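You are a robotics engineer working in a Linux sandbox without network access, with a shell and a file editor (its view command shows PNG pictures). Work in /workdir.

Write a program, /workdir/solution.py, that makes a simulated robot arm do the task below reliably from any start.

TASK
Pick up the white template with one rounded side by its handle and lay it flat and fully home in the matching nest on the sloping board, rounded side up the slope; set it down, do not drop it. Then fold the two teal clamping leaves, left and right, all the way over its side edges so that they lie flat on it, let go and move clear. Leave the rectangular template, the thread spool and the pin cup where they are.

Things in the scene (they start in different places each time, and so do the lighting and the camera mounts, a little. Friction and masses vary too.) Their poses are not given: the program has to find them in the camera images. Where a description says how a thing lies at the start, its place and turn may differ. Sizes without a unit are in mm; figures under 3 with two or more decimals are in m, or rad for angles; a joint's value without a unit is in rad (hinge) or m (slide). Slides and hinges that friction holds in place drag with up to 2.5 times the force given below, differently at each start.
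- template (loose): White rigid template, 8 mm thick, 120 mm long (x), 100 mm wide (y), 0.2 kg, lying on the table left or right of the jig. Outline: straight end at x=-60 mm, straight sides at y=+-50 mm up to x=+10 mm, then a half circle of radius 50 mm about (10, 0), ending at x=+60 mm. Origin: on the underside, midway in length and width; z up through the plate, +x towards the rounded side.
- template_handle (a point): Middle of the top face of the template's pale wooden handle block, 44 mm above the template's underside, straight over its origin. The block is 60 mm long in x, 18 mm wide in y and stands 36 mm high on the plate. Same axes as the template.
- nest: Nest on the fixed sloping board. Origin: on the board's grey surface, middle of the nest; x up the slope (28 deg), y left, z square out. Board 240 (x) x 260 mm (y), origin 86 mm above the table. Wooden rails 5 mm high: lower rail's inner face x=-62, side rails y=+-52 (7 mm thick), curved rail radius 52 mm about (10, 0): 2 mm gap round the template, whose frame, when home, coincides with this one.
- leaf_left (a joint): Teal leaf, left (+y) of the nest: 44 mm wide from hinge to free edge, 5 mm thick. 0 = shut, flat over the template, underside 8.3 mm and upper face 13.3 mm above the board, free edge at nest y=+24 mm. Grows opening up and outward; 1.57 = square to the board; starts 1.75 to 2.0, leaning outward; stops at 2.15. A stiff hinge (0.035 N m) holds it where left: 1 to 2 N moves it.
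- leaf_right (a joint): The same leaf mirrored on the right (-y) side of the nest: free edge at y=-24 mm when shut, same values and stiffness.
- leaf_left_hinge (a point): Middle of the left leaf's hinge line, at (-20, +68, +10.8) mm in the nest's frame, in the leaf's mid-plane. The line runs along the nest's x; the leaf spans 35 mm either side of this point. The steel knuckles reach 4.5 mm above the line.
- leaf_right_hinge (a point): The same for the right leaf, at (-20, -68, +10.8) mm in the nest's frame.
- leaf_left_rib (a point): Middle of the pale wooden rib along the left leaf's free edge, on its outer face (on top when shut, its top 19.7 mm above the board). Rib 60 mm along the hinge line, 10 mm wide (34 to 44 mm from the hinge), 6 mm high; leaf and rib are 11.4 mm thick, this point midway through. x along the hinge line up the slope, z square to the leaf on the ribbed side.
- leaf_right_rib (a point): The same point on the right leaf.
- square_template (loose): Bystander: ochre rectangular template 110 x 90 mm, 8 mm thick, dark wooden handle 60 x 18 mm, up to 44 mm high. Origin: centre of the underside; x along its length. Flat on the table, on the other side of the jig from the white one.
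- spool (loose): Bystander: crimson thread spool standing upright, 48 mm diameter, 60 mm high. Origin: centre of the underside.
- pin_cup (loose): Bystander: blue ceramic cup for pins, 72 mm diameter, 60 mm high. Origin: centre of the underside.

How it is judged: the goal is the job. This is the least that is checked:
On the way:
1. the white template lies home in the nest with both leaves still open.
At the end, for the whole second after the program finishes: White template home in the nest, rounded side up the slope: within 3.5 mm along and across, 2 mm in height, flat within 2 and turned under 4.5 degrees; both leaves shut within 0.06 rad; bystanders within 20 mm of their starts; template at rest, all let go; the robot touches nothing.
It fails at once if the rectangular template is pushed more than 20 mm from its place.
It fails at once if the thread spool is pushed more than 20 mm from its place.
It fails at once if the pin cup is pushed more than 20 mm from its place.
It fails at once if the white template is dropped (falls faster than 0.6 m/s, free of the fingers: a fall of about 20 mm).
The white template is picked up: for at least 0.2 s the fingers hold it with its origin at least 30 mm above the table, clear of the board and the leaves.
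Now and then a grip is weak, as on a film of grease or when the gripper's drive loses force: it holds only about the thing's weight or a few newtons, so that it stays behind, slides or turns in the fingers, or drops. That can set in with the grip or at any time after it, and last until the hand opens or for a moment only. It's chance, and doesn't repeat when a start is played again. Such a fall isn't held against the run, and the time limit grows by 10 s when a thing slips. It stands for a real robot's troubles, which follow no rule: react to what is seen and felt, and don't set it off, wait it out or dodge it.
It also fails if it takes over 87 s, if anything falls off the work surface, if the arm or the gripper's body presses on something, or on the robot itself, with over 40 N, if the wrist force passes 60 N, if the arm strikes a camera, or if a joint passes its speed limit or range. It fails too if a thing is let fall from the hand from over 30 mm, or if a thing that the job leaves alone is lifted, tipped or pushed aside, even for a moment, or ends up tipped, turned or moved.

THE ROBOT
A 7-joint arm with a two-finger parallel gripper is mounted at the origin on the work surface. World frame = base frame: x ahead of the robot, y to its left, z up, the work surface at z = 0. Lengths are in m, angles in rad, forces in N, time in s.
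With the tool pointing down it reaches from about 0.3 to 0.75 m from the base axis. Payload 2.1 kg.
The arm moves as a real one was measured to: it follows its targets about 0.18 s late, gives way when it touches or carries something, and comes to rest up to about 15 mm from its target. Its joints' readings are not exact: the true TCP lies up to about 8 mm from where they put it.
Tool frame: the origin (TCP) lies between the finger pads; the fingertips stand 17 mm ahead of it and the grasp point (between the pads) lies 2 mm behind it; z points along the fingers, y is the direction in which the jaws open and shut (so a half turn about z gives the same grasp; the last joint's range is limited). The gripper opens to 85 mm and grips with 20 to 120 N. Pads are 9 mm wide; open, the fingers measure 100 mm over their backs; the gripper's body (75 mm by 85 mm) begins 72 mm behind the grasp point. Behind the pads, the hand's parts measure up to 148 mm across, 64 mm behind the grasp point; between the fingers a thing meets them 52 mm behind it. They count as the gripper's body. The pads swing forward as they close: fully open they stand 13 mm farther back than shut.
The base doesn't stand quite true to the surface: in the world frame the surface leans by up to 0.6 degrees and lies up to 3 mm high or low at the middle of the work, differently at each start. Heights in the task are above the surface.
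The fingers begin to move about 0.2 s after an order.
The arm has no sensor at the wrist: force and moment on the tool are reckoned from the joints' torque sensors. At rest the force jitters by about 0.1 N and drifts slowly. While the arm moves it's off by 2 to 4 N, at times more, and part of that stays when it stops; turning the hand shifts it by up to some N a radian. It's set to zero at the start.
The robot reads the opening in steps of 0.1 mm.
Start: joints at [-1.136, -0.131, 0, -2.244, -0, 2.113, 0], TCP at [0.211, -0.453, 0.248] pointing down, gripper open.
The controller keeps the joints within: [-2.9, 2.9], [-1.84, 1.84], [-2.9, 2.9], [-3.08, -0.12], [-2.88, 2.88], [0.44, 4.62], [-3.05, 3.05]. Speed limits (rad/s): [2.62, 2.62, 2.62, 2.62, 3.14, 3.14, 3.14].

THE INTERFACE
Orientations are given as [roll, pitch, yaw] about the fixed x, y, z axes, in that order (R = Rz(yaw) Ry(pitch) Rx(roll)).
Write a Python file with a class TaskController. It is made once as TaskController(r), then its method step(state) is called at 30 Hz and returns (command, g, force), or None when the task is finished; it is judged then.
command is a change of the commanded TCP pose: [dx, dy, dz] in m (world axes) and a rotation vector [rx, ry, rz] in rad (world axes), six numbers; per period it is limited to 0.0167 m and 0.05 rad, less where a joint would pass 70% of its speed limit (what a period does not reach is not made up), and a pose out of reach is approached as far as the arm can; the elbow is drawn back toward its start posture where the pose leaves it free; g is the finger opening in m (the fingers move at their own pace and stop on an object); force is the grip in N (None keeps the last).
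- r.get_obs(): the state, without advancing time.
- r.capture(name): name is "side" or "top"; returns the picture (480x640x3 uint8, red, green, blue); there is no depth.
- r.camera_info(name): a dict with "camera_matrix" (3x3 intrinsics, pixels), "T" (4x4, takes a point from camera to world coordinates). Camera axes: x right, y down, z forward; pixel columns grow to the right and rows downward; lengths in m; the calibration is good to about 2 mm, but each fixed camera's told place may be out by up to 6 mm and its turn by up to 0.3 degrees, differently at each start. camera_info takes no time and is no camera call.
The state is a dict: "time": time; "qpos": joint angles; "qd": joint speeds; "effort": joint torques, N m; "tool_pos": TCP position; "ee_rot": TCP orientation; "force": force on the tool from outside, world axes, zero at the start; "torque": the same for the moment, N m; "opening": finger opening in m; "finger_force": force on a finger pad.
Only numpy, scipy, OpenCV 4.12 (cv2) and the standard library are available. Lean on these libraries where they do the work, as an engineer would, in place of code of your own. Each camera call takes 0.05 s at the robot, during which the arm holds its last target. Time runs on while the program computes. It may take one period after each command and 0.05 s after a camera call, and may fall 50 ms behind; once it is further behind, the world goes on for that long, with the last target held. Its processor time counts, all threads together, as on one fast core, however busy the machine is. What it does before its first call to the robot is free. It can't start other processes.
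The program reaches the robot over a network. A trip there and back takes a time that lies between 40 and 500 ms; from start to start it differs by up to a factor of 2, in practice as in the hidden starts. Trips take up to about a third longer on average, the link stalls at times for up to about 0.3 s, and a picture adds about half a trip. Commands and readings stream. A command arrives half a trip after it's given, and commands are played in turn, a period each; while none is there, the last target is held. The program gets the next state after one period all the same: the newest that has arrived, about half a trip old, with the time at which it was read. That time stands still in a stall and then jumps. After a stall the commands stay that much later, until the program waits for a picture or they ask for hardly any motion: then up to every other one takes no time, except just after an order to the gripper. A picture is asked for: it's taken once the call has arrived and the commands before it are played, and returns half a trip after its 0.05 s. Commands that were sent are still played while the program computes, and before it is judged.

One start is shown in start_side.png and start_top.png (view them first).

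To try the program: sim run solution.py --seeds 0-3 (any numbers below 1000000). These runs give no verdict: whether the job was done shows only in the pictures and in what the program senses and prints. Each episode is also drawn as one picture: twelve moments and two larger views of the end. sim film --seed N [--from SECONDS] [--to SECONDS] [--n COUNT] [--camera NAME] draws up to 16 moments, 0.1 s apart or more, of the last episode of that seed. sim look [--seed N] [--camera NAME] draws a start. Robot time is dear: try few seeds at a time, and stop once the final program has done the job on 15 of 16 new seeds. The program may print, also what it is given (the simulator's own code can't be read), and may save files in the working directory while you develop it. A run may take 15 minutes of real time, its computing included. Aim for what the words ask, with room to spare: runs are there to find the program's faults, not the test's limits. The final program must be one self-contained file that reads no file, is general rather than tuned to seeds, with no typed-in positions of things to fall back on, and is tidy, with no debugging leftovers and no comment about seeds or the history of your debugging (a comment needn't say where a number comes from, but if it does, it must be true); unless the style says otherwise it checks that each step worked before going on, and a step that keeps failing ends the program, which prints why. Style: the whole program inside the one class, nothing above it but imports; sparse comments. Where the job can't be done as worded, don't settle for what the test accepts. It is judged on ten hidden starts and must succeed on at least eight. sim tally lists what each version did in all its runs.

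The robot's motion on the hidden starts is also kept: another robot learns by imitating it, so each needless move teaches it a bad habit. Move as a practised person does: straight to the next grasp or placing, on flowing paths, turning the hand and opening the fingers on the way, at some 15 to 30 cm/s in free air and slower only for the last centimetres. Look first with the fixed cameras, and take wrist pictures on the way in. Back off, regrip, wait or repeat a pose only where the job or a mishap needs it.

View /workdir/start_side.png

View /workdir/start_top.png

```bash
cd /workdir; ls -la; sim --help; sim run --help; sim look --help; sim film --help; nproc; python -c "import matplotlib; print(1)"
```

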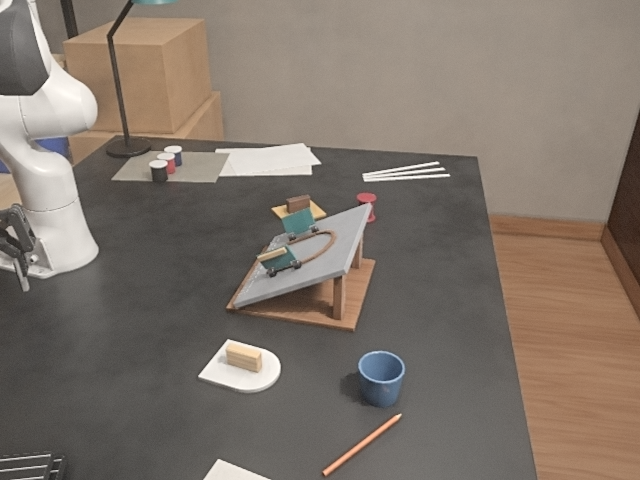

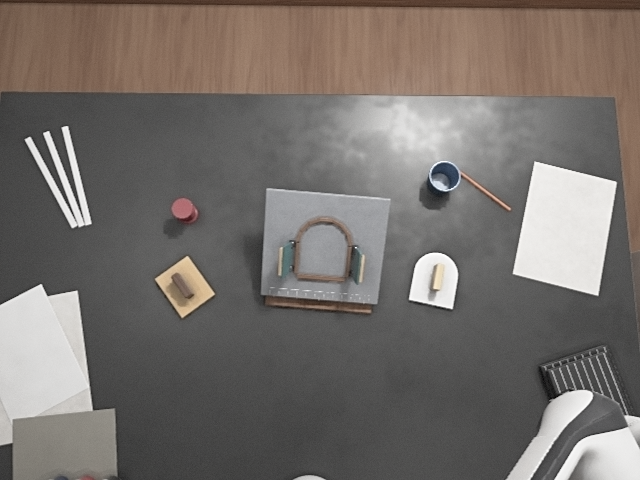

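```text
total 772
drwxr-xr-x  3 agent agent   4096 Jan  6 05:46 .
drwxr-xr-x 23 root  root    4096 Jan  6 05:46 ..
drwxr-xr-x  2 agent agent   4096 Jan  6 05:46 pics
-rw-r--r--  1 agent agent 387220 Jan  1  1970 start_side.png
-rw-r--r--  1 agent agent 387775 Jan  1  1970 start_top.png
usage: sim [-h] {run,look,film,tally} ...

positional arguments:
  {run,look,film,tally}

options:
  -h, --help            show this help message and exit
usage: sim run [-h] [--seeds SEEDS] [--film] program

positional arguments:
  program

options:
  -h, --help     show this help message and exit
  --seeds SEEDS
  --film
usage: sim look [-h] [--seed SEED] [--camera CAMERA]

options:
  -h, --help       show this help message and exit
  --seed SEED
  --camera CAMERA
usage: sim film [-h] [--seed SEED] [--from START] [--to STOP] [--n N]
                [--camera CAMERA]

options:
  -h, --help       show this help message and exit
  --seed SEED
  --from START
  --to STOP
  --n N
  --camera CAMERA
4
Traceback (most recent call last):
  File "<string>", line 1, in <module>
    import matplotlib; print(1)
    ^^^^^^^^^^^^^^^^^
ModuleNotFoundError: No module named 'matplotlib'
```

```bash
cd /workdir; for s in 1 2; do sim look --seed $s; done; ls -la pics; sim look --seed 1 --camera top; ls pics
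cat > cap.py <<'E'
import numpy as np, cv2, pickle, time
class TaskController:
    def __init__(s,r):
        s.r=r; s.n=0
    def step(s,st):
        r=s.r
        d={'st':st}
        for c in ('top','side'):
            d[c]=r.capture(c); d[c+'_i']=r.camera_info(c); print(r.get_obs()['time'])
        import hashlib
        print(st); print(d['top_i'],d['side_i'])
        pickle.dump(d,open('data/c_%s.pkl'%hashlib.md5(d['top'].tobytes()).hexdigest()[:6],'wb'))
        return None
E
mkdir -p data; sim run cap.py --seeds 0-1
```

```text
picture: /workdir/pics/look_1.png
picture: /workdir/pics/look_2.png
total 800
drwxr-xr-x 2 agent agent   4096 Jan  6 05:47 .
drwxr-xr-x 3 agent agent   4096 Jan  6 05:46 ..
-rw-r--r-- 1 agent agent 387450 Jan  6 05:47 look_1.png
-rw-r--r-- 1 agent agent 419041 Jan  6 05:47 look_2.png
picture: /workdir/pics/look_3.png
look_1.png
look_2.png
look_3.png
seed 0: ran (1.65 s)
  peaks (forces smoothed over 0.04 s; joint_speed as a share of its limit): {'wrist_N': 0.07, 'joint_speed': 0.0}
  printed:
    0.1333
    0.3083
    {'time': 0.0, 'qpos': array([-1.13600244e+00, -1.32324990e-01,  4.44241119e-06, -2.24305253e+00,
           -7.85608864e-09,  2.11245560e+00,  4.43907470e-06]), 'qd': array([-0.00205895, -0.00045768, -0.00128401, -0.00072631,  0.00109702,
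            0.00259658,  0.00017812]), 'effort': array([ -0.1002991 , -25.90448908,  -0.16584415,  22.95510613,
             0.67638037,   2.33996763,   0.20924543]), 'tool_pos': array([ 0.21076417, -0.45380154,  0.24920726]), 'ee_rot': array([ 3.14159207e+00, -1.72806118e-03, -1.13600247e+00]), 'force': array([0., 0., 0.]), 'torque': array([-0.00137506, -0.00088944, -0.0020683 ]), 'finger_force': 0.0, 'opening': 0.08541}
    {'camera_matrix': array([[534.17169429,   0.        , 313.92422111],
           [  0.        , 534.17169429, 245.69524034],
           [  0.        ,   0.        ,   1.        ]]), 'T': array([[-0.00729193, -0.9821427 ,  0.18799615,  0.36070937],
           [-0.99996608,  0.00788165,  0.00238952, -0.02123856],
           [-0.00382857, -0.18797235, -0.98216686,  1.21968097],
           [ 0.        ,  0.        ,  0.        ,  1.        ]])} {'camera_matrix': array([[578.37068492,   0.        , 309.84015634],
           [  0.        , 578.37068492, 236.76789204],
           [  0.        ,   0.        ,   1.        ]]), 'T': array([[ 0.98808629,  0.08559696, -0.12790093,  0.72254496],
           [ 0.15362752, -0.49906684,  0.85283695, -0.9867207 ],
           [ 0.00916914, -0.8623256 , -0.50627115,  0.67488044],
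           [ 0.        ,  0.        ,  0.        ,  1.        ]])}
seed 1: ran (1.67 s)
  peaks (forces smoothed over 0.04 s; joint_speed as a share of its limit): {'wrist_N': 0.05, 'joint_speed': 0.0}
  printed:
    0.15
    0.3333
    {'time': 0.0, 'qpos': array([-1.13599965e+00, -1.32323933e-01,  6.15060629e-07, -2.24305601e+00,
            7.81529140e-07,  2.11246188e+00, -1.13376894e-06]), 'qd': array([-0.00171894,  0.0005744 ,  0.00234369,  0.00168946,  0.00122918,
            0.00090813,  0.00034368]), 'effort': array([  0.16821339, -25.91427825,   0.15141749,  22.99347068,
             0.72258808,   2.35336858,   0.20836147]), 'tool_pos': array([ 0.210764  , -0.45380191,  0.24920568]), 'ee_rot': array([-3.14159207e+00, -1.72980472e-03, -1.13599831e+00]), 'force': array([0., 0., 0.]), 'torque': array([ 0.00204102, -0.00466977,  0.0013816 ]), 'finger_force': 0.0, 'opening': 0.08541}
    {'camera_matrix': array([[534.17169429,   0.        , 313.92422111],
           [  0.        , 534.17169429, 245.69524034],
           [  0.        ,   0.        ,   1.        ]]), 'T': array([[-2.01663172e-02, -9.82120390e-01,  1.87170667e-01,
             3.52372470e-01],
           [-9.99792695e-01,  2.03355492e-02, -1.01607308e-03,
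            -3.51627462e-03],
           [-2.80831223e-03, -1.87152356e-01, -9.82326885e-01,
             1.24044423e+00],
           [ 0.00000000e+00,  0.00000000e+00,  0.00000000e+00,
             1.00000000e+00]])} {'camera_matrix': array([[578.37068492,   0.        , 309.84015634],
           [  0.        , 578.37068492, 236.76789204],
           [  0.        ,   0.        ,   1.        ]]), 'T': array([[ 0.99022177,  0.04362843, -0.13250438,  0.72737536],
           [ 0.135675  , -0.52214904,  0.84199327, -0.96790133],
           [-0.03245219, -0.8517376 , -0.52296263,  0.69227087],
           [ 0.        ,  0.        ,  0.        ,  1.        ]])}
2 run
```

```bash
cd /workdir; rm data/*; cat > cap.py <<'E'
import pickle
class TaskController:
    def __init__(s,r):
        s.r=r
    def step(s,st):
        r=s.r
        d={'st':st}
        for c in ('top','side'):
            d[c]=r.capture(c); d[c+'_i']=r.camera_info(c)
        pickle.dump(d,open('data/last.pkl','wb'))
        return None
E
time (for s in $(seq 0 11); do sim run cap.py --seeds $s >/dev/null; mv data/last.pkl data/s$s.pkl; done)
cat > mont.py <<'E'
import pickle,cv2,numpy as np
for c in ('top','side'):
    ims=[pickle.load(open(f'data/s{i}.pkl','rb'))[c][...,::-1] for i in range(12)]
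    cv2.imwrite(f'm_{c}.png',np.vstack([np.hstack(ims[i:i+3]) for i in range(0,12,3)]))
E
python mont.py; ls pics
```

View /workdir/m_top.png

View /workdir/m_side.png

```text
look_1.png
look_2.png
look_3.png

real	0m42.730s
user	0m0.482s
sys	0m0.134s
```

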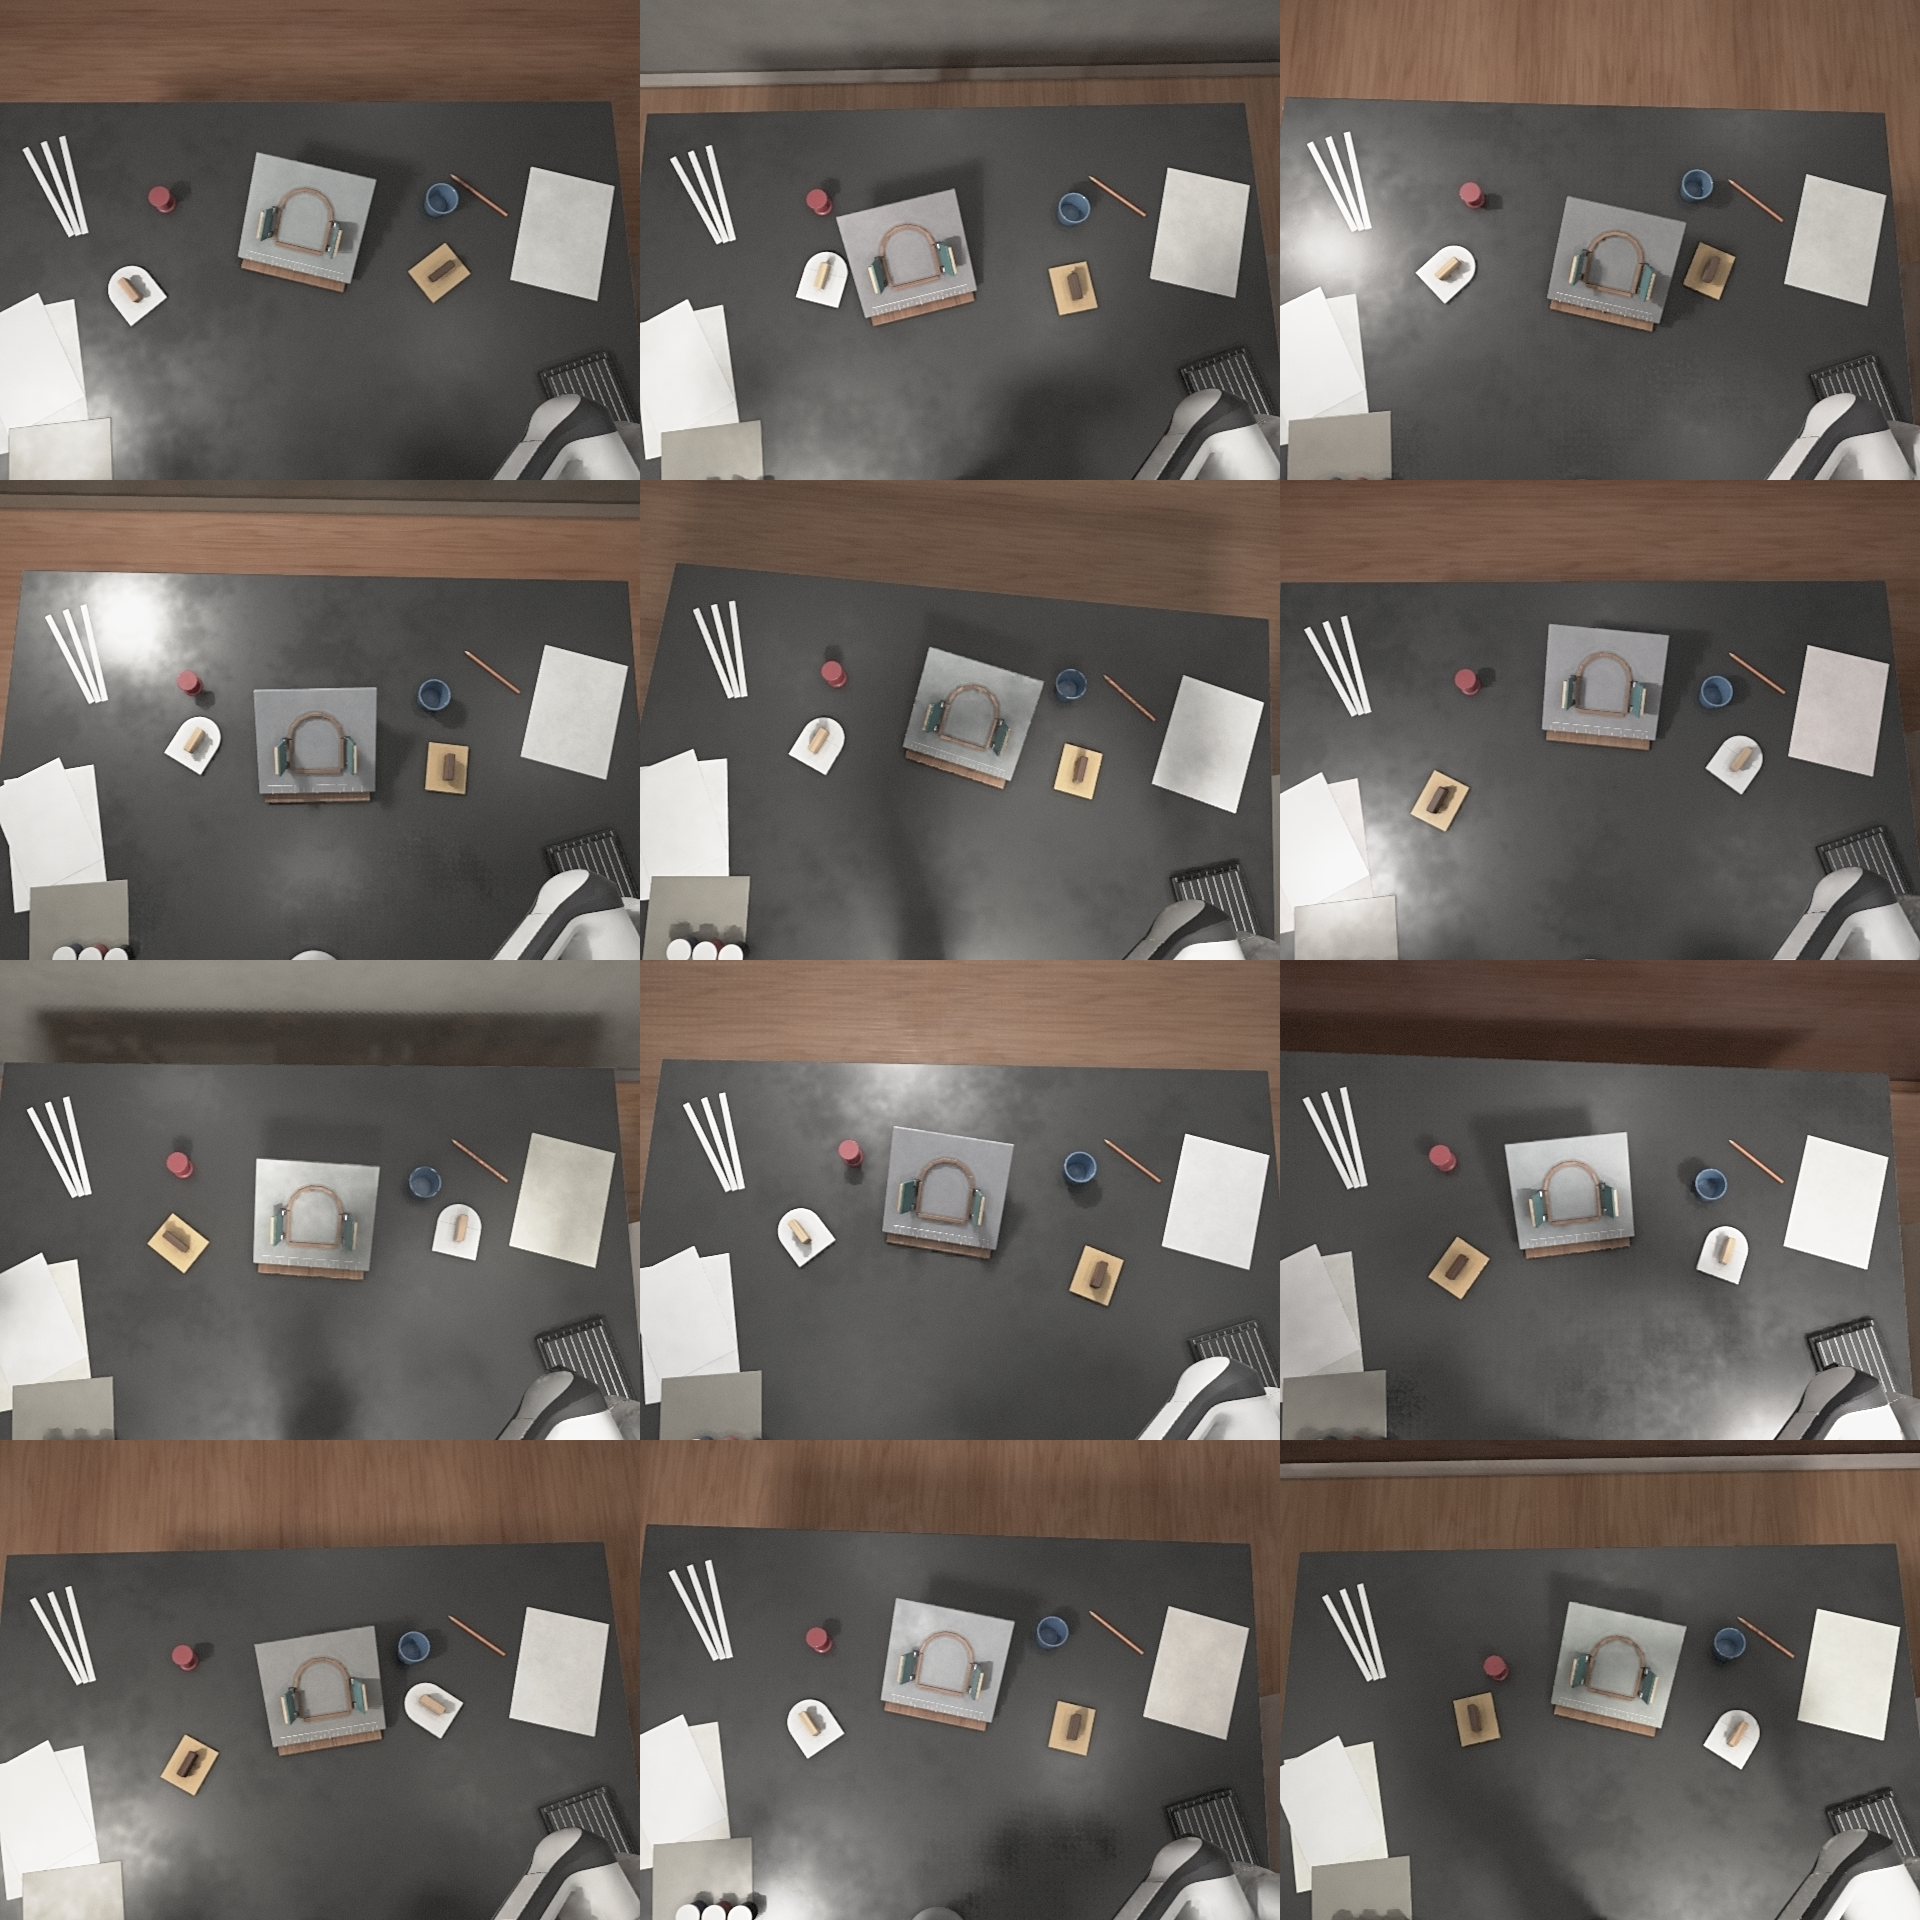

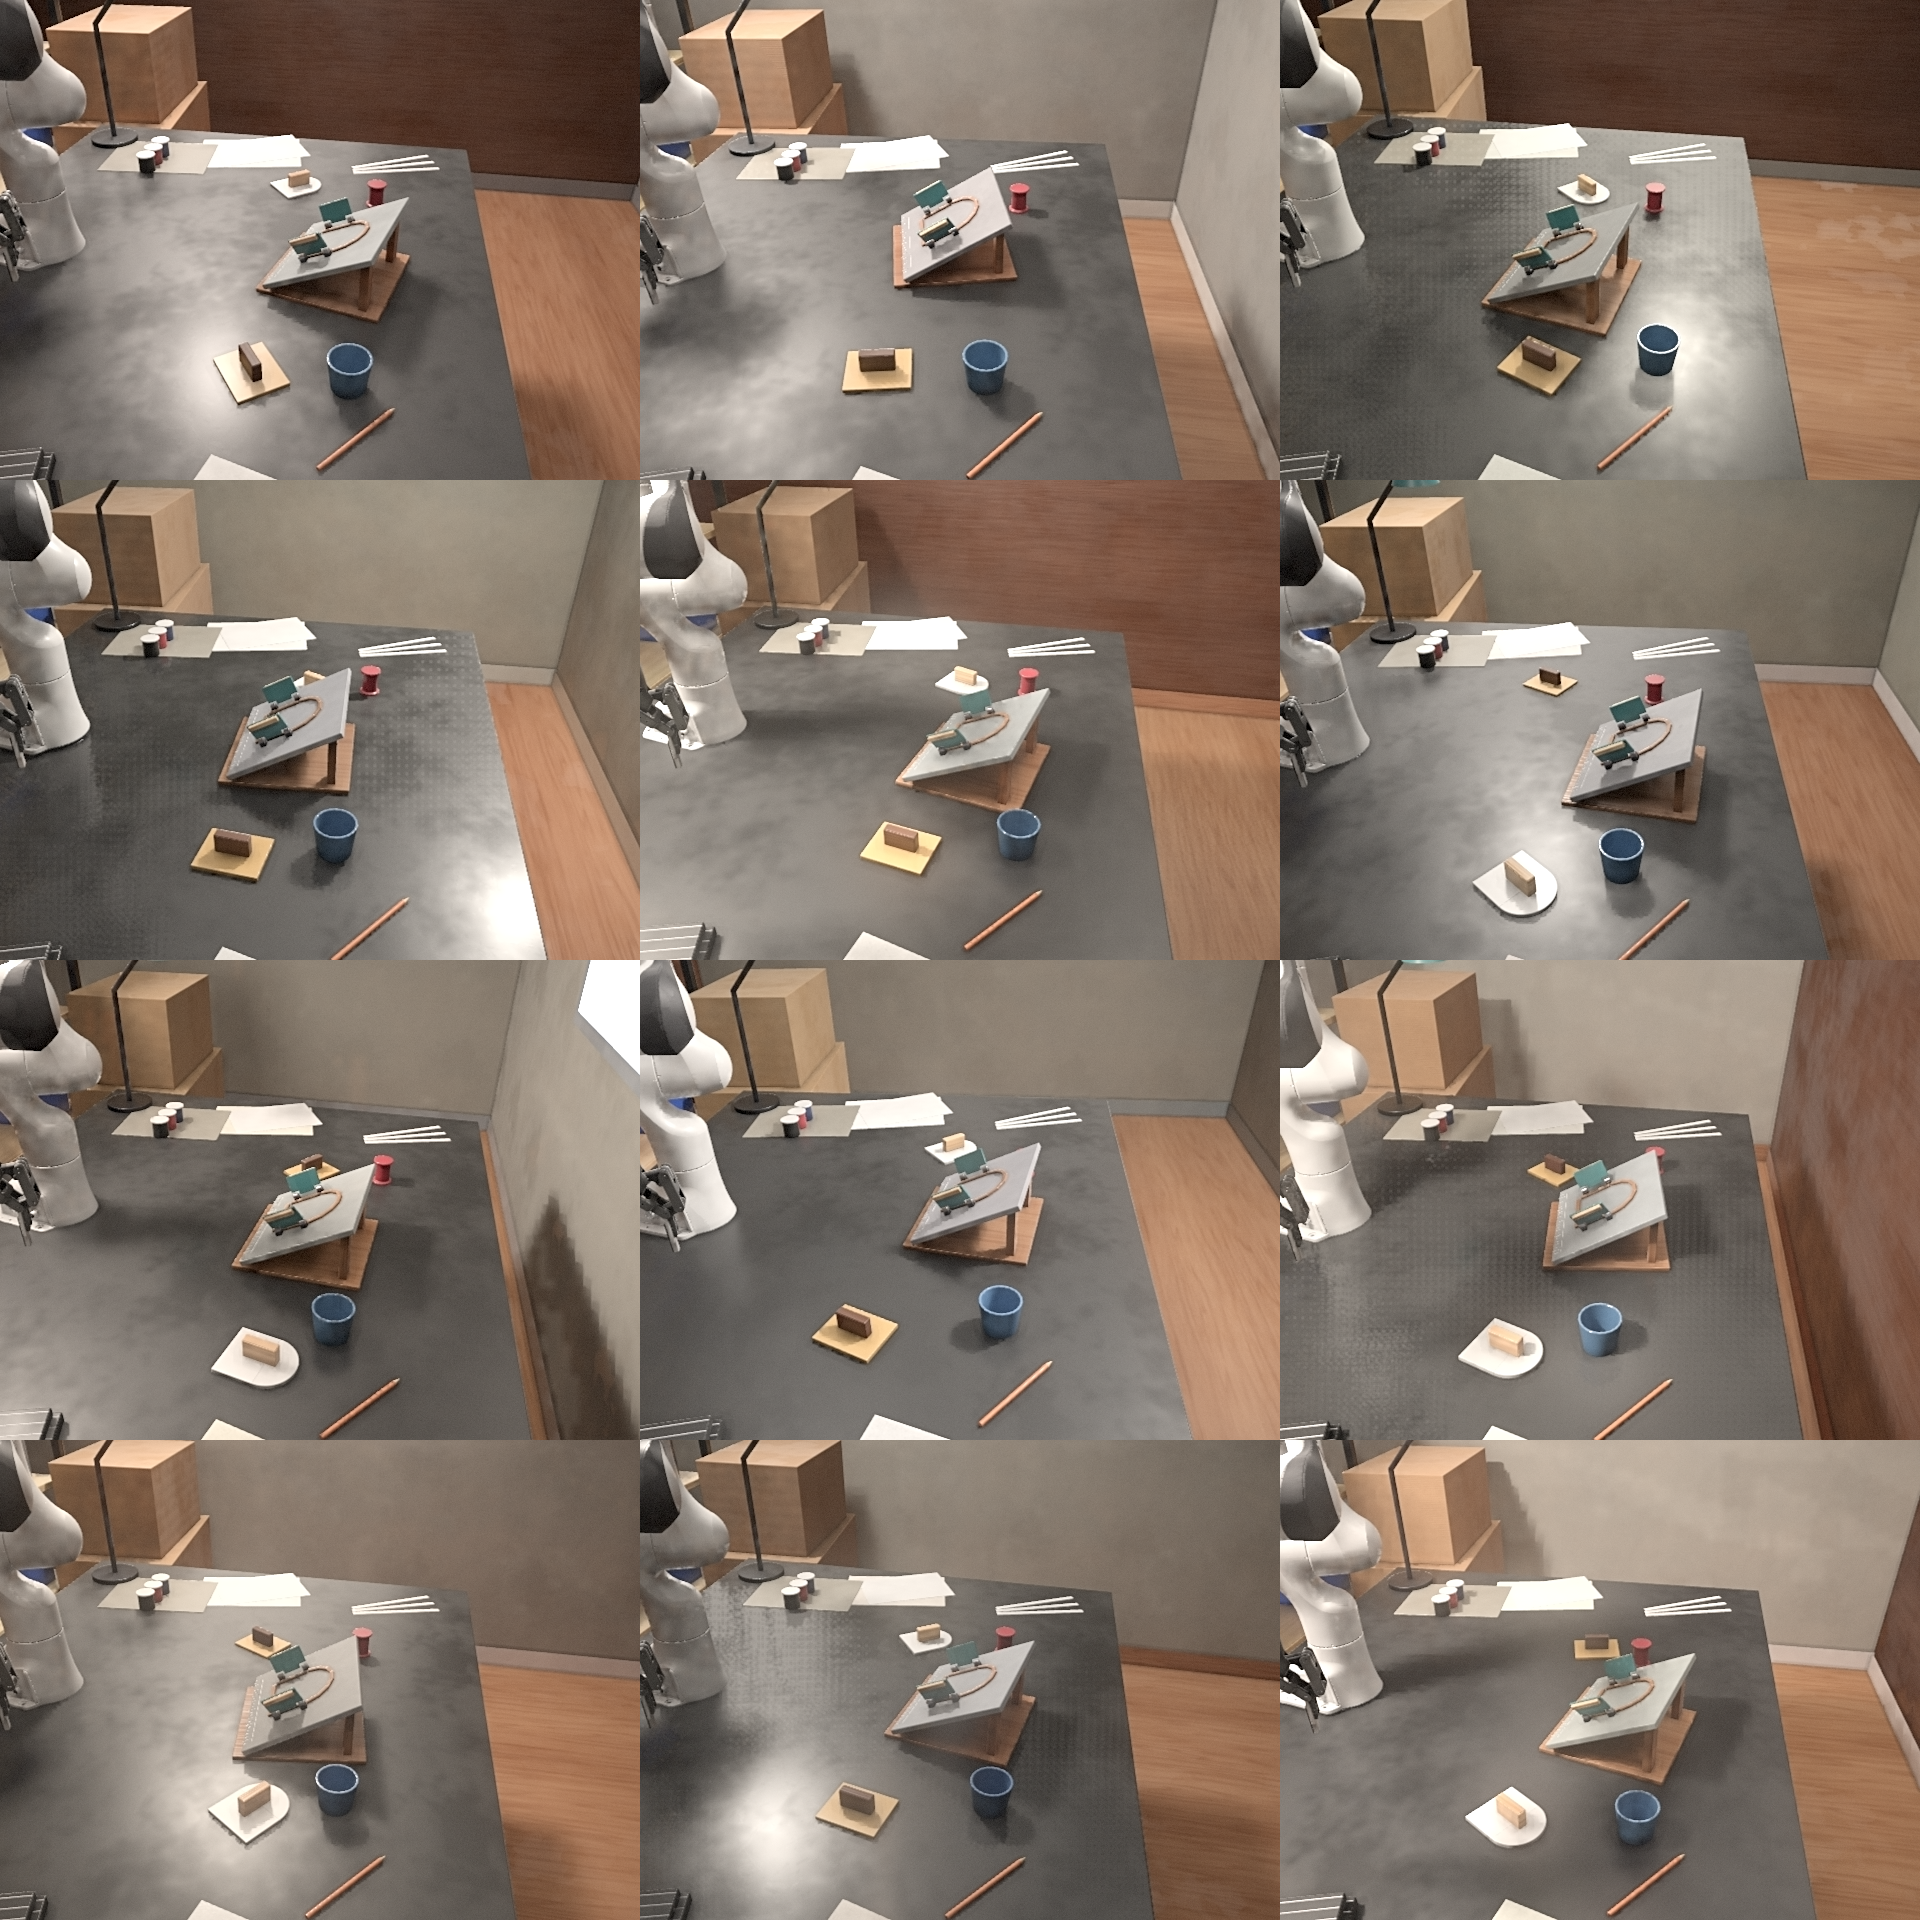

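```bash
cd /workdir; python -c "
import pickle,cv2,numpy as np
o=[]
for s in (3,6):
    d=pickle.load(open(f'data/s{s}.pkl','rb'))
    a=d['top'][180:340,235:395,::-1]; b=d['side'][180:340,220:380,::-1]
    o.append(np.hstack([cv2.resize(x,None,fx=5,fy=5,interpolation=cv2.INTER_CUBIC) for x in (a,b)]))
cv2.imwrite('z.png',np.vstack(o))
"
```

View /workdir/z.png

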